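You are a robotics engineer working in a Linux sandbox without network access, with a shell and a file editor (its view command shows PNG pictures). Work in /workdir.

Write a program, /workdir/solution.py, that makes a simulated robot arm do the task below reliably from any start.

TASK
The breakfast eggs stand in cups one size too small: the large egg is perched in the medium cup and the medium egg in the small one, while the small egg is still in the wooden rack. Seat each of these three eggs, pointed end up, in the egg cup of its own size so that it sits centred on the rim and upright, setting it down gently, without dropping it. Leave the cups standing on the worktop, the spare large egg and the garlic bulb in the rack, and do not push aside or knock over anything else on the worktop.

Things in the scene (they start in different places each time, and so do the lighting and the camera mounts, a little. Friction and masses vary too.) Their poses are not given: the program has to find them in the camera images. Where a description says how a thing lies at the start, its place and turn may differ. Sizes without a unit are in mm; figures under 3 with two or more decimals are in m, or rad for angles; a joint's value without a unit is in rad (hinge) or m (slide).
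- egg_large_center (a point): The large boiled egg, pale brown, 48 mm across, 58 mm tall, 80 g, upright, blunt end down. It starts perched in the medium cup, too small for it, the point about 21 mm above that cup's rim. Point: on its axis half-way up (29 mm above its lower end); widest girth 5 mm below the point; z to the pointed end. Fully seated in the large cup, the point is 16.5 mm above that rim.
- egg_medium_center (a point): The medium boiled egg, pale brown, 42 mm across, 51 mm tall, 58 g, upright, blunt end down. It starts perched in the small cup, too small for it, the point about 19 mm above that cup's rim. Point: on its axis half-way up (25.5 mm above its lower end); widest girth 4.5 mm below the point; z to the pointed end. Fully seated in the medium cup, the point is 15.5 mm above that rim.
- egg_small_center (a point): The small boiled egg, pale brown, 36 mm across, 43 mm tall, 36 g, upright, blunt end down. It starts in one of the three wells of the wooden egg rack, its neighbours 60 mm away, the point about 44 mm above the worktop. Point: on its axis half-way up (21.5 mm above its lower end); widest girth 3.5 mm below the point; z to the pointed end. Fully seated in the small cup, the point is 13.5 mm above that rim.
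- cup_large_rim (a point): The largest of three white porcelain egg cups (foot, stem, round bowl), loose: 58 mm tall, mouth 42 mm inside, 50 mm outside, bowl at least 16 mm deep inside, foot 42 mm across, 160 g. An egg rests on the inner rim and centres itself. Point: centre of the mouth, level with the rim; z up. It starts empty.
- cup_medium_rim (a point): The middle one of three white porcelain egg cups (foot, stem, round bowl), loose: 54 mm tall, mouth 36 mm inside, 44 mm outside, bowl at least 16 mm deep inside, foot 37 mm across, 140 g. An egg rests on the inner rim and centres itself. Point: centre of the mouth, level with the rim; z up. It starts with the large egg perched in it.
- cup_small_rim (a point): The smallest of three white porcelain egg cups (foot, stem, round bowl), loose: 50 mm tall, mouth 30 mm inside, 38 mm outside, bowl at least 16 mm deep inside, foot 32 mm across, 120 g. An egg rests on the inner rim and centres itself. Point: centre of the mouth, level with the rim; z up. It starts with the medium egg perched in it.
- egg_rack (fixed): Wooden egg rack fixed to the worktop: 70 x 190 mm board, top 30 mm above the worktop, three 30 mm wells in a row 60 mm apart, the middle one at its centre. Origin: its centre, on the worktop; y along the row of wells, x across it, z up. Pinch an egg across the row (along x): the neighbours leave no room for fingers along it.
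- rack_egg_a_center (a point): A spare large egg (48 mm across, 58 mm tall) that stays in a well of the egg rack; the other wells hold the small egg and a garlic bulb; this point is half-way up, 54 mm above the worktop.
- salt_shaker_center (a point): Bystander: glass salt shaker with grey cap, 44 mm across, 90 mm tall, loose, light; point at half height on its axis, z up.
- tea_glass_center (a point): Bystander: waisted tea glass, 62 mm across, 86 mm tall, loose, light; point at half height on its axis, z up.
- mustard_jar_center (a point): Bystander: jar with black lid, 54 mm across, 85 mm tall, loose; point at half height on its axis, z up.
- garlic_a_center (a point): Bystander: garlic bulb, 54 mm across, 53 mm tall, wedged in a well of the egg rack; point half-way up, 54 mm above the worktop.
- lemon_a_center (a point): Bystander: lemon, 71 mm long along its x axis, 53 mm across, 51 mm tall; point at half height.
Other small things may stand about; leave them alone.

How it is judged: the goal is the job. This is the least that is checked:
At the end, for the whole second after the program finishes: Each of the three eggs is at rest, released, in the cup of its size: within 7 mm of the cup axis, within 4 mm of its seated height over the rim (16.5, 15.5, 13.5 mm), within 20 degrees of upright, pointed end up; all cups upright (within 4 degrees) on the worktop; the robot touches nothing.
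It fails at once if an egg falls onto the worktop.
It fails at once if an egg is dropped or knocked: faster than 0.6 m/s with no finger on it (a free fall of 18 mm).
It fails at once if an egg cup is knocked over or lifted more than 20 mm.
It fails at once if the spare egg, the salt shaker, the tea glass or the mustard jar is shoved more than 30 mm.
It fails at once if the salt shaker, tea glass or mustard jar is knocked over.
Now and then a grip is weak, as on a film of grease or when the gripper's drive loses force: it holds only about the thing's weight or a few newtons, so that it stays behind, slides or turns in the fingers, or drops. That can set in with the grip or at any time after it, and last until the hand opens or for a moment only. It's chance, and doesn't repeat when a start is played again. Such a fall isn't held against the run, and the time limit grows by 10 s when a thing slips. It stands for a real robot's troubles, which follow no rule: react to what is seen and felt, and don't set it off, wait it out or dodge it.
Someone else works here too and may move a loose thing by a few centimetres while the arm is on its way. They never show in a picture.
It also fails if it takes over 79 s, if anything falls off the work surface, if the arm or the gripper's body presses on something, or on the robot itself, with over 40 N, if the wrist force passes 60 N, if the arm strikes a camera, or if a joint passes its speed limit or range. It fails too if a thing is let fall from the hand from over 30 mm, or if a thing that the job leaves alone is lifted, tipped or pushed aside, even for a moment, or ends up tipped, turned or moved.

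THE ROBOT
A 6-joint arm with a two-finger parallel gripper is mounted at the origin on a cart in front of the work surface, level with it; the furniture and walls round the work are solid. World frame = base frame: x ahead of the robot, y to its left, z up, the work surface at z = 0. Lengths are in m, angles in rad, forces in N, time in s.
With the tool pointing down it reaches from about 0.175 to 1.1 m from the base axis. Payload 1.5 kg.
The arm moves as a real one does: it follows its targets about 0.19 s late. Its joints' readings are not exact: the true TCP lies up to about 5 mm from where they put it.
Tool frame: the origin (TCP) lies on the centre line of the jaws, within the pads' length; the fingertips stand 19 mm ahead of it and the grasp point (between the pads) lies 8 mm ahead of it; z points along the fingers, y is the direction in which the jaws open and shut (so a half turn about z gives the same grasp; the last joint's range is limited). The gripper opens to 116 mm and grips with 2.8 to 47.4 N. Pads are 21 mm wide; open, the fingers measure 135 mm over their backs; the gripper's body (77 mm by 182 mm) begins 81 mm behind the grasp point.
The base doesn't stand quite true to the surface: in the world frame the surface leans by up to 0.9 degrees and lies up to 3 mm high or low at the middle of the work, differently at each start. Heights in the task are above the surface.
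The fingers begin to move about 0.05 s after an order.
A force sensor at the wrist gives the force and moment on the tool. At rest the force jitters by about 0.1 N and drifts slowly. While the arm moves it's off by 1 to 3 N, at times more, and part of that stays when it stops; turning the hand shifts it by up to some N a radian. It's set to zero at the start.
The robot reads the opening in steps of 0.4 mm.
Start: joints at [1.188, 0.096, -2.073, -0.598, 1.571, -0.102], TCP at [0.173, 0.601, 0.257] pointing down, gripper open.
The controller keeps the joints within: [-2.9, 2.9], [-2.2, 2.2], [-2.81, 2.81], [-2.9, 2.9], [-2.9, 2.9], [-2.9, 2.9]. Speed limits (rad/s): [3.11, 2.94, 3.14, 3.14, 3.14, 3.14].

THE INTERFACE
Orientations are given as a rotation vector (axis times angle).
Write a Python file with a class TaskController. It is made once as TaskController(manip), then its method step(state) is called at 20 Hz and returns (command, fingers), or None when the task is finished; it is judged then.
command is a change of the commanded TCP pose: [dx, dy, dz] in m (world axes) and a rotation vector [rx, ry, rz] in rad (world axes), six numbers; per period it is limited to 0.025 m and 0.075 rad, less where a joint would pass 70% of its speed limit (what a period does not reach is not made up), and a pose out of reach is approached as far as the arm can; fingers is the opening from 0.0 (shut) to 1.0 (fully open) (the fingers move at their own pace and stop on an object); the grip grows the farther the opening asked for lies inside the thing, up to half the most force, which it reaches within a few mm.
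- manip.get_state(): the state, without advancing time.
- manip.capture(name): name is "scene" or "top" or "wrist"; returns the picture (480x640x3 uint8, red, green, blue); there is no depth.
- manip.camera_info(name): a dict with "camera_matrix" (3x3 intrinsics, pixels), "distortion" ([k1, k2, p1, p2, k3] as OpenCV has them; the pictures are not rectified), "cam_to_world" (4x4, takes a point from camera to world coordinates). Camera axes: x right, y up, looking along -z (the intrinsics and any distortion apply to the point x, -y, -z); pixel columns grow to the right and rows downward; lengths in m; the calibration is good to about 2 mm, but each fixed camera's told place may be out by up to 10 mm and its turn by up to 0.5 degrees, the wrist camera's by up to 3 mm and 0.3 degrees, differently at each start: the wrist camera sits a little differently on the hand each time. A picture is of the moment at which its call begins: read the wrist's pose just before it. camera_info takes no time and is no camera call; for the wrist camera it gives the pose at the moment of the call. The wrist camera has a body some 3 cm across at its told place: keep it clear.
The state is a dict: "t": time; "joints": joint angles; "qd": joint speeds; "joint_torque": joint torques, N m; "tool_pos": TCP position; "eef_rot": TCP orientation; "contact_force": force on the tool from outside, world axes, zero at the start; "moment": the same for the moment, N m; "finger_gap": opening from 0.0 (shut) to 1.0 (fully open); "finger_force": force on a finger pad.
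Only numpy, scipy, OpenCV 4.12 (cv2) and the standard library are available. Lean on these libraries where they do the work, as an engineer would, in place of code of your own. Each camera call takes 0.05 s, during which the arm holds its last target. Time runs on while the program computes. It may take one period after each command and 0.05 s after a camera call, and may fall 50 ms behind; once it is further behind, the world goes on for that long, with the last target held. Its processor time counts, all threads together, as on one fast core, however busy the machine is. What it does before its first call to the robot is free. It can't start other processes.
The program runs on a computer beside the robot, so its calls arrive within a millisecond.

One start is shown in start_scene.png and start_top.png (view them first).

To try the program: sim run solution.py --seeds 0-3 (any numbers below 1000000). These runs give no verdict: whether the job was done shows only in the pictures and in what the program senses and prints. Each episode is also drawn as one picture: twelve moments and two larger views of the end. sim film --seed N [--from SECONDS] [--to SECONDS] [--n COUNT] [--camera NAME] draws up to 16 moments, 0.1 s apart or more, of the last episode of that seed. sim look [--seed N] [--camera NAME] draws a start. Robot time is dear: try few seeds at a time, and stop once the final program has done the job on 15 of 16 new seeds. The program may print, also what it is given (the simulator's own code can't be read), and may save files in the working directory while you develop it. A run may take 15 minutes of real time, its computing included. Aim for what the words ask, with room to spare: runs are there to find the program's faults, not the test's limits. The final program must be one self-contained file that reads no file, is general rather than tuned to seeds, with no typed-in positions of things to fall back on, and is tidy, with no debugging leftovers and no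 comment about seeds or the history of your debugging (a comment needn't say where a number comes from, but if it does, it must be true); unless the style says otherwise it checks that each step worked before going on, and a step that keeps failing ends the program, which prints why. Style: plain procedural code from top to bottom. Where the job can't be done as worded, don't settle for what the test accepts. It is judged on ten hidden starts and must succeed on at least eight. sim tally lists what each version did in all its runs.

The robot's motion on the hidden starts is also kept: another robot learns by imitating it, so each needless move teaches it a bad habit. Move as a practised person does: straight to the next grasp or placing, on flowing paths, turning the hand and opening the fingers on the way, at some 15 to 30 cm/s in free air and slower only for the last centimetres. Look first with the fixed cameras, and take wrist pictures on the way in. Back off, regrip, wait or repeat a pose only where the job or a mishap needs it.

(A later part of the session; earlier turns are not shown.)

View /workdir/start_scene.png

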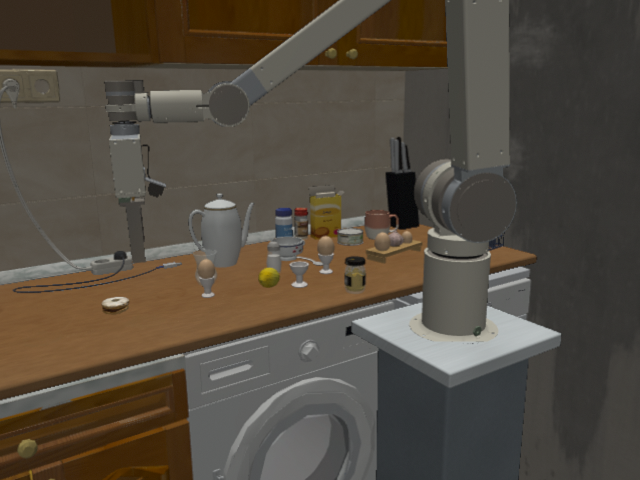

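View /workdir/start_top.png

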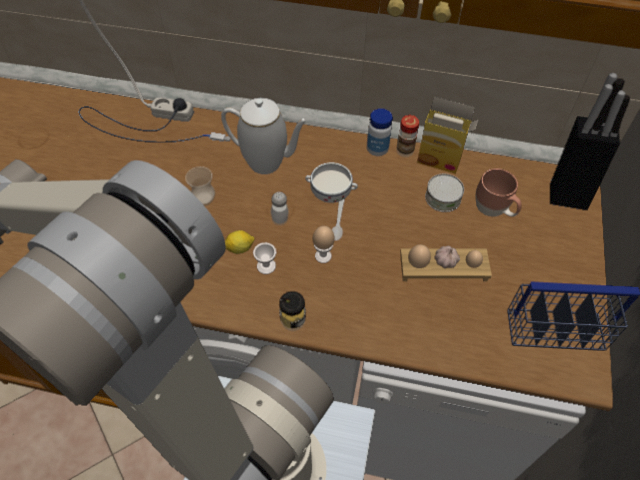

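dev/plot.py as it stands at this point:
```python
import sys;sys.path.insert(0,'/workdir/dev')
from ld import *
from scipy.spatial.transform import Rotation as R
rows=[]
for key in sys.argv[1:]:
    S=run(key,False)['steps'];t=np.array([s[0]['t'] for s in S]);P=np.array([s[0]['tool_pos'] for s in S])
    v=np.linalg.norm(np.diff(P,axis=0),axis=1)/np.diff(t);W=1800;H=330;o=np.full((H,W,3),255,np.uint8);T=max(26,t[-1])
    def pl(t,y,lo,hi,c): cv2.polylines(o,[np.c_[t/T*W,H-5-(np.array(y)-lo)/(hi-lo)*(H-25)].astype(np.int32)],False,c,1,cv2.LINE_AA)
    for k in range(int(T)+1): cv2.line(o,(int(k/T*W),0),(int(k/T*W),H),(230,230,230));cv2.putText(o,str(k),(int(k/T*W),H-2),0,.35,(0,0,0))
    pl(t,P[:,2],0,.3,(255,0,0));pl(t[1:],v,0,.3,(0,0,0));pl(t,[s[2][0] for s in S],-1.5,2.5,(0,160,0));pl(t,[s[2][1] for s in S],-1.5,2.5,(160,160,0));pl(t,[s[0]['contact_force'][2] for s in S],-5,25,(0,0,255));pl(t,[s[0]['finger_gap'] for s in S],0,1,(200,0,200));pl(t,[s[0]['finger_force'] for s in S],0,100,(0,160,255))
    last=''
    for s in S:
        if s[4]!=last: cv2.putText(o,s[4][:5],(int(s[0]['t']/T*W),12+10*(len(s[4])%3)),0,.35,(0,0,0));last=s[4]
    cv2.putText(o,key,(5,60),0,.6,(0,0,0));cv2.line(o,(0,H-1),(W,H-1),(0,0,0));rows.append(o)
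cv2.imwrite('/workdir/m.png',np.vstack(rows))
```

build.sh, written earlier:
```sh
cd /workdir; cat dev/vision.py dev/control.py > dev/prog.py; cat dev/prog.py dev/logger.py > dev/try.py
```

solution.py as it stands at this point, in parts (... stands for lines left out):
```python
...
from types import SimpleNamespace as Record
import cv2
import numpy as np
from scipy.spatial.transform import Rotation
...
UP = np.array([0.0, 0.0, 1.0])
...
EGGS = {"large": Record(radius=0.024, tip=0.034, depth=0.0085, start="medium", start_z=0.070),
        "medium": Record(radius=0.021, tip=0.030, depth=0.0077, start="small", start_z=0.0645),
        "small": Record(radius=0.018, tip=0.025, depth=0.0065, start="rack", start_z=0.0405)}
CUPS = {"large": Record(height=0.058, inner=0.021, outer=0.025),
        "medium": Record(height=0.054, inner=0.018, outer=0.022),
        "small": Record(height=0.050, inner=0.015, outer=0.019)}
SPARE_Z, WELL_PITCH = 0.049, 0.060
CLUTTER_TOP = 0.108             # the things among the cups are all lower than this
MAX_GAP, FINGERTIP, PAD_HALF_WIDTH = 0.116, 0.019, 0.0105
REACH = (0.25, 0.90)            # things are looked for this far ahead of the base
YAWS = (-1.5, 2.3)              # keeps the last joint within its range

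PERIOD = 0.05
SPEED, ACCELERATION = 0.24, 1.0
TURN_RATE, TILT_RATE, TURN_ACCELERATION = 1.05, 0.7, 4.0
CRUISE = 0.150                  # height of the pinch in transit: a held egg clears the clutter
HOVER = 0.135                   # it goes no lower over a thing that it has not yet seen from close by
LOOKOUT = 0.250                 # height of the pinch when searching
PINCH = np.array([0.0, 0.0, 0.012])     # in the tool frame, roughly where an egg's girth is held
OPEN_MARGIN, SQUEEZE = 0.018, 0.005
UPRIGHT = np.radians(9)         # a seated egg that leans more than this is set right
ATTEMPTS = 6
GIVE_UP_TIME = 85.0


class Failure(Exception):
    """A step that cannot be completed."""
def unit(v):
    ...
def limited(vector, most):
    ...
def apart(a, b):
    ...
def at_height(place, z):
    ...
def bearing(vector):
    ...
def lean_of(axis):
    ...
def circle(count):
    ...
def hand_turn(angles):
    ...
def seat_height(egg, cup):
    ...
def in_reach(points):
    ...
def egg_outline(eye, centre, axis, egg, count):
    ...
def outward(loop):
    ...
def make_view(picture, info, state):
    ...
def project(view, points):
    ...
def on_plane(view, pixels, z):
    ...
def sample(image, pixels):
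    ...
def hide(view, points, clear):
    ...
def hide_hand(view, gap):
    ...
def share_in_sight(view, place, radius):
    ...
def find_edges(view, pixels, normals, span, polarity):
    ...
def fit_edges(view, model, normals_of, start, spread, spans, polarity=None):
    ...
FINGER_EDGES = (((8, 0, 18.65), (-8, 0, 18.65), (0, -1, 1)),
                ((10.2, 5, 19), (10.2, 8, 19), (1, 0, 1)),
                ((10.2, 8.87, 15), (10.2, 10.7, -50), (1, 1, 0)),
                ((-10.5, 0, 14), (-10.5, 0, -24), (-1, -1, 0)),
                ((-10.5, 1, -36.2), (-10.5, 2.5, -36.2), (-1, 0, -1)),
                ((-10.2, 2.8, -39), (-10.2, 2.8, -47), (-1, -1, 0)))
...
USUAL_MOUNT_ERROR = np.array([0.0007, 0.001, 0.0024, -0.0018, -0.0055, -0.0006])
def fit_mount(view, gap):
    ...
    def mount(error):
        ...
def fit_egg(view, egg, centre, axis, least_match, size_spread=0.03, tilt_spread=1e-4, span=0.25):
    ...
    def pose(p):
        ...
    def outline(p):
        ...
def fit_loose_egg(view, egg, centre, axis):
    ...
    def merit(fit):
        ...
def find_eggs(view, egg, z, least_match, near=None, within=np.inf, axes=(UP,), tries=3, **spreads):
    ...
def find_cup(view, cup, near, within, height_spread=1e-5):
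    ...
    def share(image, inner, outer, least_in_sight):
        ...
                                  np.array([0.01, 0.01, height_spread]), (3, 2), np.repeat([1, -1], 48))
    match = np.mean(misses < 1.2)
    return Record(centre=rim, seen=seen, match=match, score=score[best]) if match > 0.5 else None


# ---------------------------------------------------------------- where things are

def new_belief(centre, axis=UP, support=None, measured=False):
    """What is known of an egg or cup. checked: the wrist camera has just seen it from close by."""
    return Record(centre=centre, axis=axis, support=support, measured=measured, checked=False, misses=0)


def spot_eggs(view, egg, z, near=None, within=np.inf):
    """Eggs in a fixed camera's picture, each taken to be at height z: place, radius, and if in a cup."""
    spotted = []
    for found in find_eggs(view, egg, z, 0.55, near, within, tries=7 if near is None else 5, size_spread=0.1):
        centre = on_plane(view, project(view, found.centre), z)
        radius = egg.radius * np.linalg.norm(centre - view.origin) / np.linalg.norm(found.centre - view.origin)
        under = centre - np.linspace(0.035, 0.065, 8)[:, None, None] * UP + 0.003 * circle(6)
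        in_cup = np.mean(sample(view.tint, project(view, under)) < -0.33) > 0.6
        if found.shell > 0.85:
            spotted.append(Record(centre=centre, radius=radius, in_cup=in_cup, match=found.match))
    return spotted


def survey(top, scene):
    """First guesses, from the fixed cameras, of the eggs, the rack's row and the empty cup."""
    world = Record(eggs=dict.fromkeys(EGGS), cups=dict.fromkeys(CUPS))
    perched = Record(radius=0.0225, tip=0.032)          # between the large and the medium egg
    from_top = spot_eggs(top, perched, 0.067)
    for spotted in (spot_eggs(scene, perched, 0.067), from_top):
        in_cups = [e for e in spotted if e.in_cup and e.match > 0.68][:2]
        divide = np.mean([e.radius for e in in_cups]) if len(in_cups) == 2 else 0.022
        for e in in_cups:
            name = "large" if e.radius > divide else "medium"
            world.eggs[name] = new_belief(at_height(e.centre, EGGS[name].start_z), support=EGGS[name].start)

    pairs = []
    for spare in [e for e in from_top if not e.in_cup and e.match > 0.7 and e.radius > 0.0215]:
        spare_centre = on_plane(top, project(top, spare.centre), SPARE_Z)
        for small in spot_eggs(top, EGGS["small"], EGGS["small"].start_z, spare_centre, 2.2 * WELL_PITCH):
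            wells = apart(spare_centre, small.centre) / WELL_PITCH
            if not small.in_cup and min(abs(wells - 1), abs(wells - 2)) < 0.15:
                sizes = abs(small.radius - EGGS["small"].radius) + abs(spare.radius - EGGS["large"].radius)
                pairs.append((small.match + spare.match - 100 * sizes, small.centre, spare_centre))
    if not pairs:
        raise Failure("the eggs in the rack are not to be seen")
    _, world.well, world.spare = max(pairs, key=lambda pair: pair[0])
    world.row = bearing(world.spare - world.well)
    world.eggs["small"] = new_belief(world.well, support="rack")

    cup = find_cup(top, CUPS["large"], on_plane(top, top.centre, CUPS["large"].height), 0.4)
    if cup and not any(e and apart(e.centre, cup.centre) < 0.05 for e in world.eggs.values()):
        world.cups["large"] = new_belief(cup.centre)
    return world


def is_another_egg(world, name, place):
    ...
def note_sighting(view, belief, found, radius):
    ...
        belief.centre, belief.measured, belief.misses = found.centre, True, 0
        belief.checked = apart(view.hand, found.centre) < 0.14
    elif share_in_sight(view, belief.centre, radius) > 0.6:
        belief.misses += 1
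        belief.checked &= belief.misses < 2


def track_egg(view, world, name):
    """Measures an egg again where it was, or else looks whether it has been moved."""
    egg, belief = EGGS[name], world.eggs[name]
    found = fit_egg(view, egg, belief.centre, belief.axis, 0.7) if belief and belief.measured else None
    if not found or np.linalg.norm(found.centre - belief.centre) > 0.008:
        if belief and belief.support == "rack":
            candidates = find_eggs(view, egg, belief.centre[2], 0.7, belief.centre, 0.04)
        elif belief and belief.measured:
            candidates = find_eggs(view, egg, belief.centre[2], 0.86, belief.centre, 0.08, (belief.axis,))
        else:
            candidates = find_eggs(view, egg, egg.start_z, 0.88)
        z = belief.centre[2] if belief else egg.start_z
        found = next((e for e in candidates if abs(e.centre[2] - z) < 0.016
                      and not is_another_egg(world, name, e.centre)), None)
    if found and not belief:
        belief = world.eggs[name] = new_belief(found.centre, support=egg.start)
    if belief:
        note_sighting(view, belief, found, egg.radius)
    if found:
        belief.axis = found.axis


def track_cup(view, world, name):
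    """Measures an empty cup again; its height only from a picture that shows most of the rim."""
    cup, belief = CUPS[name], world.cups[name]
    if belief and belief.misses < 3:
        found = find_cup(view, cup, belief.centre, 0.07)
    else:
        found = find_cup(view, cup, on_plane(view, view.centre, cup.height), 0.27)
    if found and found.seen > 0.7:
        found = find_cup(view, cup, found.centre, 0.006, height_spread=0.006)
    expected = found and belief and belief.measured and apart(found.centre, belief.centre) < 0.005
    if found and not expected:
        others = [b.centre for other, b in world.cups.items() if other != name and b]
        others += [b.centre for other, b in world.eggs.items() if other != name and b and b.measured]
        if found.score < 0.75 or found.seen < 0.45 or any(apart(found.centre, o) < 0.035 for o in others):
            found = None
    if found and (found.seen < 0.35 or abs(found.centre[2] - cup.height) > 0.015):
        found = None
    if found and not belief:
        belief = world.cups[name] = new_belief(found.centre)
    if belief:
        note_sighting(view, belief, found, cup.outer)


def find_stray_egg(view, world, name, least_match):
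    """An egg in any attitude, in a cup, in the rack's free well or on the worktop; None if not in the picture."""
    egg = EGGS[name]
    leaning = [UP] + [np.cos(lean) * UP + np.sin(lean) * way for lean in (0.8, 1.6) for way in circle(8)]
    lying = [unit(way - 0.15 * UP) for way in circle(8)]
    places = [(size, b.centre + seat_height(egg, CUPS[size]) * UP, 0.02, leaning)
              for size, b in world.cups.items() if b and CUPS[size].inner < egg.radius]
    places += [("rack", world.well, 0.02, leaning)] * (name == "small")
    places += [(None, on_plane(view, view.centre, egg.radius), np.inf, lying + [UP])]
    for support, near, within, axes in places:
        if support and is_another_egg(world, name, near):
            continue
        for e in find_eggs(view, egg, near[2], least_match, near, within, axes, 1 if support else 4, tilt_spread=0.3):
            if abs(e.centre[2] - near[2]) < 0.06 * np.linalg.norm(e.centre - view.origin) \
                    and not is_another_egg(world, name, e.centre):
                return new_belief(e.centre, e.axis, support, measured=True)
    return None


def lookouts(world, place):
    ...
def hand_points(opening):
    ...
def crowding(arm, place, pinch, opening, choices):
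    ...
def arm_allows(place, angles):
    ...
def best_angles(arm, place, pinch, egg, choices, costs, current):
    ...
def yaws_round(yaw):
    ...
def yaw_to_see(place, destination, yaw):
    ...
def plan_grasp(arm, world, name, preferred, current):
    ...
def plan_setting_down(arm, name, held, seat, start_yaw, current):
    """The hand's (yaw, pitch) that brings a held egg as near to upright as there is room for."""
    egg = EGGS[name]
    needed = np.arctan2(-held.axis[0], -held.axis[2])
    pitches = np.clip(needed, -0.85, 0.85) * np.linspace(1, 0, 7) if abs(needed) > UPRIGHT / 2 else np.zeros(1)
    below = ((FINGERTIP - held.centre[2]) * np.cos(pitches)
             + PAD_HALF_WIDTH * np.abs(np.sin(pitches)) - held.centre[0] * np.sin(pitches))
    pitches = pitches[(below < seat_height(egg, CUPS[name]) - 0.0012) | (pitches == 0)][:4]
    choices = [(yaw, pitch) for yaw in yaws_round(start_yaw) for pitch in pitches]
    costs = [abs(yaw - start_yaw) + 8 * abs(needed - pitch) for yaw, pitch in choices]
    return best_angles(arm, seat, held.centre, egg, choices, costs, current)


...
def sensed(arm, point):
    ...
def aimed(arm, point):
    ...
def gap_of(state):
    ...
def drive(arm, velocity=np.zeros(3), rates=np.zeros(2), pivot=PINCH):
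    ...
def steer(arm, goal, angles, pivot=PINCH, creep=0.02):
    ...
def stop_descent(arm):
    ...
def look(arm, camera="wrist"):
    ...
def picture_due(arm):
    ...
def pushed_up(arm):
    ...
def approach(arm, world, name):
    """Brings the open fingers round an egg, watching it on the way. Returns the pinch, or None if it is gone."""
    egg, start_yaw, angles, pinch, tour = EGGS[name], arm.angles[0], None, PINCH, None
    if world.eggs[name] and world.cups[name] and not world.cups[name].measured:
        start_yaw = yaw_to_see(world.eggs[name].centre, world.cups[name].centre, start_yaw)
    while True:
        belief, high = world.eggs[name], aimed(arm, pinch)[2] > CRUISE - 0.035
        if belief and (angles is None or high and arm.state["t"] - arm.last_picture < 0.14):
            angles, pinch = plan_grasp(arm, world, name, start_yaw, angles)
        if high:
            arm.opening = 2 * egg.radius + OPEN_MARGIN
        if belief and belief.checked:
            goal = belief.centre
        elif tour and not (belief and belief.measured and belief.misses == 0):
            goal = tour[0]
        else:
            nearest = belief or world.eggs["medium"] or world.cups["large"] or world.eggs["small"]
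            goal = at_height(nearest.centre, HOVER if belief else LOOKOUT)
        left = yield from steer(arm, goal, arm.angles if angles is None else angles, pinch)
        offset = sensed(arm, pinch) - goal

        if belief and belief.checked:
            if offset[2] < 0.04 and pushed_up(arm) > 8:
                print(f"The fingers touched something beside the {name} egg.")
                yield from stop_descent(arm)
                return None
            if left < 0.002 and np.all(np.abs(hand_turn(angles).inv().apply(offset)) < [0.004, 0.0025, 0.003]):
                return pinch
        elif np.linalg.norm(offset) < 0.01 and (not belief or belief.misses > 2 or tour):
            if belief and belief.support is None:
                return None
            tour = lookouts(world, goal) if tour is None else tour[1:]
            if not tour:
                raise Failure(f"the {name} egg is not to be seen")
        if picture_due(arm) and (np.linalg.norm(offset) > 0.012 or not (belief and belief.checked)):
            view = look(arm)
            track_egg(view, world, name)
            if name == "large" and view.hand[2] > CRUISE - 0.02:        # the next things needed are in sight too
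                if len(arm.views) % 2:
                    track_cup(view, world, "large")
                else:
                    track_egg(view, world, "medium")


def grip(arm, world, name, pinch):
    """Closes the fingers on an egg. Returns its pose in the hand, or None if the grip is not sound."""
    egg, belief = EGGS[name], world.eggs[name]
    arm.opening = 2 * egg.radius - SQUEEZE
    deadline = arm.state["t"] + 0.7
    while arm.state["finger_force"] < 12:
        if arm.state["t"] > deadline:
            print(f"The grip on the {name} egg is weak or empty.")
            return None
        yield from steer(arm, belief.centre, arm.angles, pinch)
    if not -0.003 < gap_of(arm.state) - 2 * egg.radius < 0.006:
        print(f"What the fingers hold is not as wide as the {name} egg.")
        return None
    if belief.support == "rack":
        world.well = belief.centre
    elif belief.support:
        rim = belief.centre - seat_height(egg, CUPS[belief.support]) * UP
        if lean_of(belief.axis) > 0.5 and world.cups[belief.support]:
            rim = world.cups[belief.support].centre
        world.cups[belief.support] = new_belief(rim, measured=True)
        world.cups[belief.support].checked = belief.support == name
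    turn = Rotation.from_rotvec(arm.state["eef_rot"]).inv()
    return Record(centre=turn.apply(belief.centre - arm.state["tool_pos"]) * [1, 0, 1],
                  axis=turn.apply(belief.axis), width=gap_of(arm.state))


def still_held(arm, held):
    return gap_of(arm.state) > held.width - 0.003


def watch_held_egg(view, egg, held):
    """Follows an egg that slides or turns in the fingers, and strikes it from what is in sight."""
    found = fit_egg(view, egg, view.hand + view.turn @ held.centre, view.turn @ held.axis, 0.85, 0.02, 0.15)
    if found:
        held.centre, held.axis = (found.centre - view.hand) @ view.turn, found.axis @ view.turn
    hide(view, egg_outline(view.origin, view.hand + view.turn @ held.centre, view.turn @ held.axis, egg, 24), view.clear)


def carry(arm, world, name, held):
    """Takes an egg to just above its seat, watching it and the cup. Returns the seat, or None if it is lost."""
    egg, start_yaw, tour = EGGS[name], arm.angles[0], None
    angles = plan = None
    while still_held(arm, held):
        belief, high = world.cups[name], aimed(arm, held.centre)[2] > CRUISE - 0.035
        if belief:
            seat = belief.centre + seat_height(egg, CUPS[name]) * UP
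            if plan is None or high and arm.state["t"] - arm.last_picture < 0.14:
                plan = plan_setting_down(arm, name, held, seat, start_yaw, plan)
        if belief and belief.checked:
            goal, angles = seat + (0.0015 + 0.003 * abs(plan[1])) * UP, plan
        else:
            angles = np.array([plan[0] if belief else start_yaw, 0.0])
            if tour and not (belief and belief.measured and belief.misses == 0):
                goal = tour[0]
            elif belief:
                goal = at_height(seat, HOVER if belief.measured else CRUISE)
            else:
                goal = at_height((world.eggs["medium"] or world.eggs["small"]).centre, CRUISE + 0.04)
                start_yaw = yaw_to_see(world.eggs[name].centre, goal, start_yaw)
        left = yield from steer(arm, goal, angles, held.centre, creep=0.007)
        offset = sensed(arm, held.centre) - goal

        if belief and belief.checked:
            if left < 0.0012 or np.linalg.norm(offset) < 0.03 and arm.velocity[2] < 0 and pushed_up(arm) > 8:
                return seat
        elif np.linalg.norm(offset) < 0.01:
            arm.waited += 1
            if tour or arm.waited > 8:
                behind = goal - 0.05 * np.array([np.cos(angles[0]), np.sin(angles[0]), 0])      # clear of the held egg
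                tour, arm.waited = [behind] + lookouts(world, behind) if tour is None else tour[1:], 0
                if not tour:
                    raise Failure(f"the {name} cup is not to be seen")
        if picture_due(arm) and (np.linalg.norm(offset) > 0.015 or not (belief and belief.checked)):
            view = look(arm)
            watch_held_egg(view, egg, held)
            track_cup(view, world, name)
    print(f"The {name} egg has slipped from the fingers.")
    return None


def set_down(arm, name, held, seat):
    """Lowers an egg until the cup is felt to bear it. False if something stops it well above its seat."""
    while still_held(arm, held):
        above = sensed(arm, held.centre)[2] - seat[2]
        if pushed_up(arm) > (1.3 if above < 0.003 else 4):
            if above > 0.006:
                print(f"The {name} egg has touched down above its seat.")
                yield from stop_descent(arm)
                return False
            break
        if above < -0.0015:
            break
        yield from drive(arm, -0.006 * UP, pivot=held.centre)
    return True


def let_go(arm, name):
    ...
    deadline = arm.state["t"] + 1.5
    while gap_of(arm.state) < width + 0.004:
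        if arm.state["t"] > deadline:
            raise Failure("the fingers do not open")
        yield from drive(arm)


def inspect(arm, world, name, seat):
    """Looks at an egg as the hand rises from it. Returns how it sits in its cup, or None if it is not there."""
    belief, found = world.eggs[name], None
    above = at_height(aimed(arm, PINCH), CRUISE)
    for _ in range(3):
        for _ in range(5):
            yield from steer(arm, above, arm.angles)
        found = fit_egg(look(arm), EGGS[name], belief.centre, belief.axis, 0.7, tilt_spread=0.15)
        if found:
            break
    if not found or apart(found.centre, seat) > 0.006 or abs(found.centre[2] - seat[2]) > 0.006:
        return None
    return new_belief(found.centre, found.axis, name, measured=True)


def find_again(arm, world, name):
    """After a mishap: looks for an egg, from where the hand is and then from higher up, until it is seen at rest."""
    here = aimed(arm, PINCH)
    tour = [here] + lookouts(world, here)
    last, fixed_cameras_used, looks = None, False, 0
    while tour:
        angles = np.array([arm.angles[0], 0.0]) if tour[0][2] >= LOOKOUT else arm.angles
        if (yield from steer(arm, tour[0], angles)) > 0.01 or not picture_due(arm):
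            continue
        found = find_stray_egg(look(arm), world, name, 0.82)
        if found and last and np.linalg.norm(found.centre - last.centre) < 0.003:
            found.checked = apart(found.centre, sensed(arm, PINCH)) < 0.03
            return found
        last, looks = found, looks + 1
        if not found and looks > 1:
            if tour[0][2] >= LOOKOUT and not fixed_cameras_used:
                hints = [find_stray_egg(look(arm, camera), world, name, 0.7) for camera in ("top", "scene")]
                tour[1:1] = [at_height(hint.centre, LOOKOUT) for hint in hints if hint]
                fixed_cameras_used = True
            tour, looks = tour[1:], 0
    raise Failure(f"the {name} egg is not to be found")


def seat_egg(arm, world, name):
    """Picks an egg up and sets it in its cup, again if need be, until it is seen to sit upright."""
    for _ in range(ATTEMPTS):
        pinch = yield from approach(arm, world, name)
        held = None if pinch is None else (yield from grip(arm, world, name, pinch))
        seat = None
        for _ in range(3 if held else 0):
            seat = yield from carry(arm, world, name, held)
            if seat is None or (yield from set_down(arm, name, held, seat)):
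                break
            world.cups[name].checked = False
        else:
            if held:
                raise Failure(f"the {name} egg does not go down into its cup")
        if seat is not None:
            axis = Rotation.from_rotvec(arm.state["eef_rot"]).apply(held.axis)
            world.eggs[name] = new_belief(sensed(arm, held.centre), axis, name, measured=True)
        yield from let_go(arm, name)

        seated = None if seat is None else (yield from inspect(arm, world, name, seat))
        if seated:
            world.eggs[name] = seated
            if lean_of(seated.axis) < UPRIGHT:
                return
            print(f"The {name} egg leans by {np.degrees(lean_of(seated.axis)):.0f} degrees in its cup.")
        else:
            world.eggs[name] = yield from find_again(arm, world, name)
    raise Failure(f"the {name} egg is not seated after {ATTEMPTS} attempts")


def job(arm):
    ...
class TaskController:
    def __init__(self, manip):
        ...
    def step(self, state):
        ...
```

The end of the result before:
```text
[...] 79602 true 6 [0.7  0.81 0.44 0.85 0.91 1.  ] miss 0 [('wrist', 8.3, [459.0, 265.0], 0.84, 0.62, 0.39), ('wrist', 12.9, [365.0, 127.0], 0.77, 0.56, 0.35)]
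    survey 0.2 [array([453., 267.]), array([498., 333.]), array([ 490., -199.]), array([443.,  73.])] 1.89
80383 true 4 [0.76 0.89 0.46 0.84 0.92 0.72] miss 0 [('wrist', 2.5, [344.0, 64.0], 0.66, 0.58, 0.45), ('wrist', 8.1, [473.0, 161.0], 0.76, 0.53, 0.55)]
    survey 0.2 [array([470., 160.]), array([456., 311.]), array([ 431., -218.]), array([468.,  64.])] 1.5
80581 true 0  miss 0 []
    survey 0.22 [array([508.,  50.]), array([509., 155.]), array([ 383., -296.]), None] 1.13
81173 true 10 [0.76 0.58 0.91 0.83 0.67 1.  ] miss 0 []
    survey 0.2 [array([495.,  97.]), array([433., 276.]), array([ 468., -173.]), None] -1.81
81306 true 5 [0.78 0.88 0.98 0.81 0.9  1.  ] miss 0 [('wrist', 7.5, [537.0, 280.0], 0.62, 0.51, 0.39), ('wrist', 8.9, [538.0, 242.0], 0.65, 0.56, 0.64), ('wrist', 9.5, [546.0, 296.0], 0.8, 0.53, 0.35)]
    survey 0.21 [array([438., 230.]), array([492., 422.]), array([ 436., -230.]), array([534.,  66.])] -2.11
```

```bash
cd /workdir; python3 - <<'E'
s=open('solution.py').read()
def rep(a,b,n=1):
    global s
    assert s.count(a)==n,(a,s.count(a))
    s=s.replace(a,b)
a=s.index("def new_belief");b=s.index("def spot_eggs")
s=s[:a]+'''def new_belief(centre, support=None, axis=UP, measured=False, loose=False):
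    """What is known of an egg or a cup.

    support: the cup or rack an egg is in; measured: by the wrist camera; loose: it may have turned;
    checked: it has just been seen from close by; misses: pictures in a row that should have shown it."""
    return Record(centre=centre, support=support, axis=axis, measured=measured, loose=loose, checked=False, misses=0)


'''+s[b:]
rep("EGGS[name].start_z), support=EGGS[name].start)","EGGS[name].start_z), EGGS[name].start)")
rep('new_belief(world.well, support="rack")','new_belief(world.well, "rack")')
rep("    if cup and not any(e and apart","    if cup and cup.match > 0.7 and not any(e and apart")
a=s.index("def track_egg");b=s.index("def find_stray_egg")
s=s[:a]+'''def track_egg(view, world, name):
    """Measures an egg again where it was, or else looks whether it has been moved."""
    egg, belief, found = EGGS[name], world.eggs[name], None
    if belief and belief.loose:
        found = fit_loose_egg(view, egg, belief.centre, belief.axis)
    elif belief and belief.measured:
        found = fit_egg(view, egg, belief.centre, UP, 0.7, span=0.15)
    if not found or np.linalg.norm(found.centre - belief.centre) > 0.008:
        z = belief.centre[2] if belief else egg.start_z
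        if belief and belief.support == "rack":
            candidates = find_eggs(view, egg, z, 0.7, belief.centre, 0.04, (belief.axis,))
        elif belief and (belief.loose or belief.measured and belief.misses < 4):
            candidates = find_eggs(view, egg, z, 0.86, belief.centre, 0.08, (belief.axis,))
        else:
            candidates = find_eggs(view, egg, z, 0.88)
        found = next((e for e in candidates
                      if abs(e.centre[2] - z) < 0.016 and not is_another_egg(world, name, e.centre)), None)
    if found and not belief:
        belief = world.eggs[name] = new_belief(found.centre, egg.start)
    if belief:
        note_sighting(view, belief, found, egg.radius)
    if found:
        belief.axis = found.axis


def track_cup(view, world, name):
    """Measures an empty cup again; its height only from a sharp picture of most of the rim."""
    cup, belief = CUPS[name], world.cups[name]
    if belief and belief.misses < 4:
        found = find_cup(view, cup, belief.centre, 0.07)
    else:
        found = find_cup(view, cup, on_plane(view, view.centre, cup.height), 0.27)
    if found and found.seen > 0.65:
        again = find_cup(view, cup, found.centre, 0.006, height_spread=0.003)
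        found = again if again and again.match > 0.8 and abs(again.centre[2] - cup.height) < 0.015 else found
    if found and belief and belief.measured and apart(found.centre, belief.centre) < 0.005:
        sound = found.match > 0.6 and found.seen > 0.35
    elif found:
        others = [b.centre for other, b in (*world.cups.items(), *world.eggs.items()) if other != name and b and b.measured]
        sound = (found.score > 0.72 and (found.seen > 0.8 or found.seen > 0.42 and found.match > 0.75)
                 and all(apart(found.centre, other) > 0.035 for other in others))
    found = found if found and sound else None
    if found and not belief:
        belief = world.cups[name] = new_belief(found.centre)
    if belief:
        note_sighting(view, belief, found, cup.outer)


'''+s[b:]
rep("new_belief(e.centre, e.axis, support, measured=True)","new_belief(e.centre, support, e.axis, measured=True, loose=True)")
rep("new_belief(found.centre, found.axis, name, measured=True)","new_belief(found.centre, name, found.axis, measured=True, loose=True)")
rep("new_belief(sensed(arm, held.centre), axis, name, measured=True)","new_belief(sensed(arm, held.centre), name, axis, measured=True, loose=True)")
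a=s.index("def watch_held_egg");b=s.index("def carry")
s=s[:a]+'''def watch_held_egg(view, egg, held):
    """Follows an egg that slides or turns in the fingers, and strikes it from what is in sight."""
    found = fit_loose_egg(view, egg, view.hand + view.turn @ held.centre, view.turn @ held.axis)
    if found and found.closeness > 0.7:
        held.sightings = held.sightings[-2:] + [((found.centre - view.hand) @ view.turn, found.axis @ view.turn)]
        held.centre, axis = np.median(held.sightings, axis=0)
        held.axis = unit(axis)
    hide(view, egg_outline(view.origin, view.hand + view.turn @ held.centre, view.turn @ held.axis, egg, 24), view.clear)


'''+s[b:]
rep('''    return Record(centre=turn.apply(belief.centre - arm.state["tool_pos"]) * [1, 0, 1],
                  axis=turn.apply(belief.axis), width=gap_of(arm.state))''','''    centre, axis = turn.apply(belief.centre - arm.state["tool_pos"]) * [1, 0, 1], turn.apply(belief.axis)
    return Record(centre=centre, axis=axis, sightings=[(centre, axis)] * 2, width=gap_of(arm.state))''')
a=s.index("def inspect");b=s.index("def find_again")
s=s[:a]+'''def inspect(arm, world, name, seat):
    """Looks at an egg as the hand rises from it. Returns how it sits in its cup, or None if it is not there."""
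    belief, above, sightings = world.eggs[name], at_height(aimed(arm, PINCH), CRUISE), []
    for wait in (5, 3, 3):
        for _ in range(wait):
            yield from steer(arm, above, arm.angles)
        found = fit_loose_egg(look(arm), EGGS[name], belief.centre, belief.axis)
        if found and apart(found.centre, seat) < 0.006 and abs(found.centre[2] - seat[2]) < 0.006:
            sightings.append(found)
            if lean_of(found.axis) < UPRIGHT:
                break
    if not sightings:
        return None
    return new_belief(sightings[-1].centre, name, sightings[-1].axis, measured=True, loose=True)


'''+s[b:]
rep("UPRIGHT = np.radians(9) ","UPRIGHT = np.radians(10)")
rep("abs(needed) > UPRIGHT / 2","abs(needed) > 0.7 * UPRIGHT")
rep("if above < -0.0015:","if above < -0.0025:")
rep("HOVER = 0.135 ","HOVER = 0.120 ")
rep("goal = at_height(nearest.centre, HOVER if belief else LOOKOUT)","goal = at_height(nearest.centre, CRUISE if belief else LOOKOUT)")
rep("behind = goal - 0.05 * np.array([np.cos(angles[0]), np.sin(angles[0]), 0])      # clear of the held egg","behind = at_height(goal, CRUISE) - 0.05 * hand_turn(angles).apply([1, 0, 0])    # a view past the egg")
open('solution.py','w').write(s)
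E
sh dev/build.sh; for s in 5 6 8 11; do sim run dev/try.py --seeds $s | grep -v "drawn\|^1 run"; done; python3 dev/plot.py 78844 77154 80581 81173
```

View /workdir/m.png

```text
seed 5: ran (24.97 s, 0.17 s of it while the program computed)
  peaks (forces smoothed over 0.04 s; joint_speed as a share of its limit): {'wrist_N': 3.47, 'joint_speed': 0.49}
  printed:
    log 78844
    The large egg has slipped from the fingers.
    All three eggs are seated.
seed 6: ran (22.32 s, 0.17 s of it while the program computed)
  peaks (forces smoothed over 0.04 s; joint_speed as a share of its limit): {'wrist_N': 3.79, 'joint_speed': 0.49}
  printed:
    log 77154
    All three eggs are seated.
seed 8: ran (23.39 s, 0.19 s of it while the program computed)
  peaks (forces smoothed over 0.04 s; joint_speed as a share of its limit): {'wrist_N': 5.14, 'joint_speed': 0.29}; upsets: ['cup_large was moved 16 mm at 6.3 s']
  printed:
    log 80581
    All three eggs are seated.
seed 11: ran (22.77 s, 0.17 s of it while the program computed)
  peaks (forces smoothed over 0.04 s; joint_speed as a share of its limit): {'wrist_N': 4.2, 'joint_speed': 0.3}
  printed:
    log 81173
    All three eggs are seated.
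```

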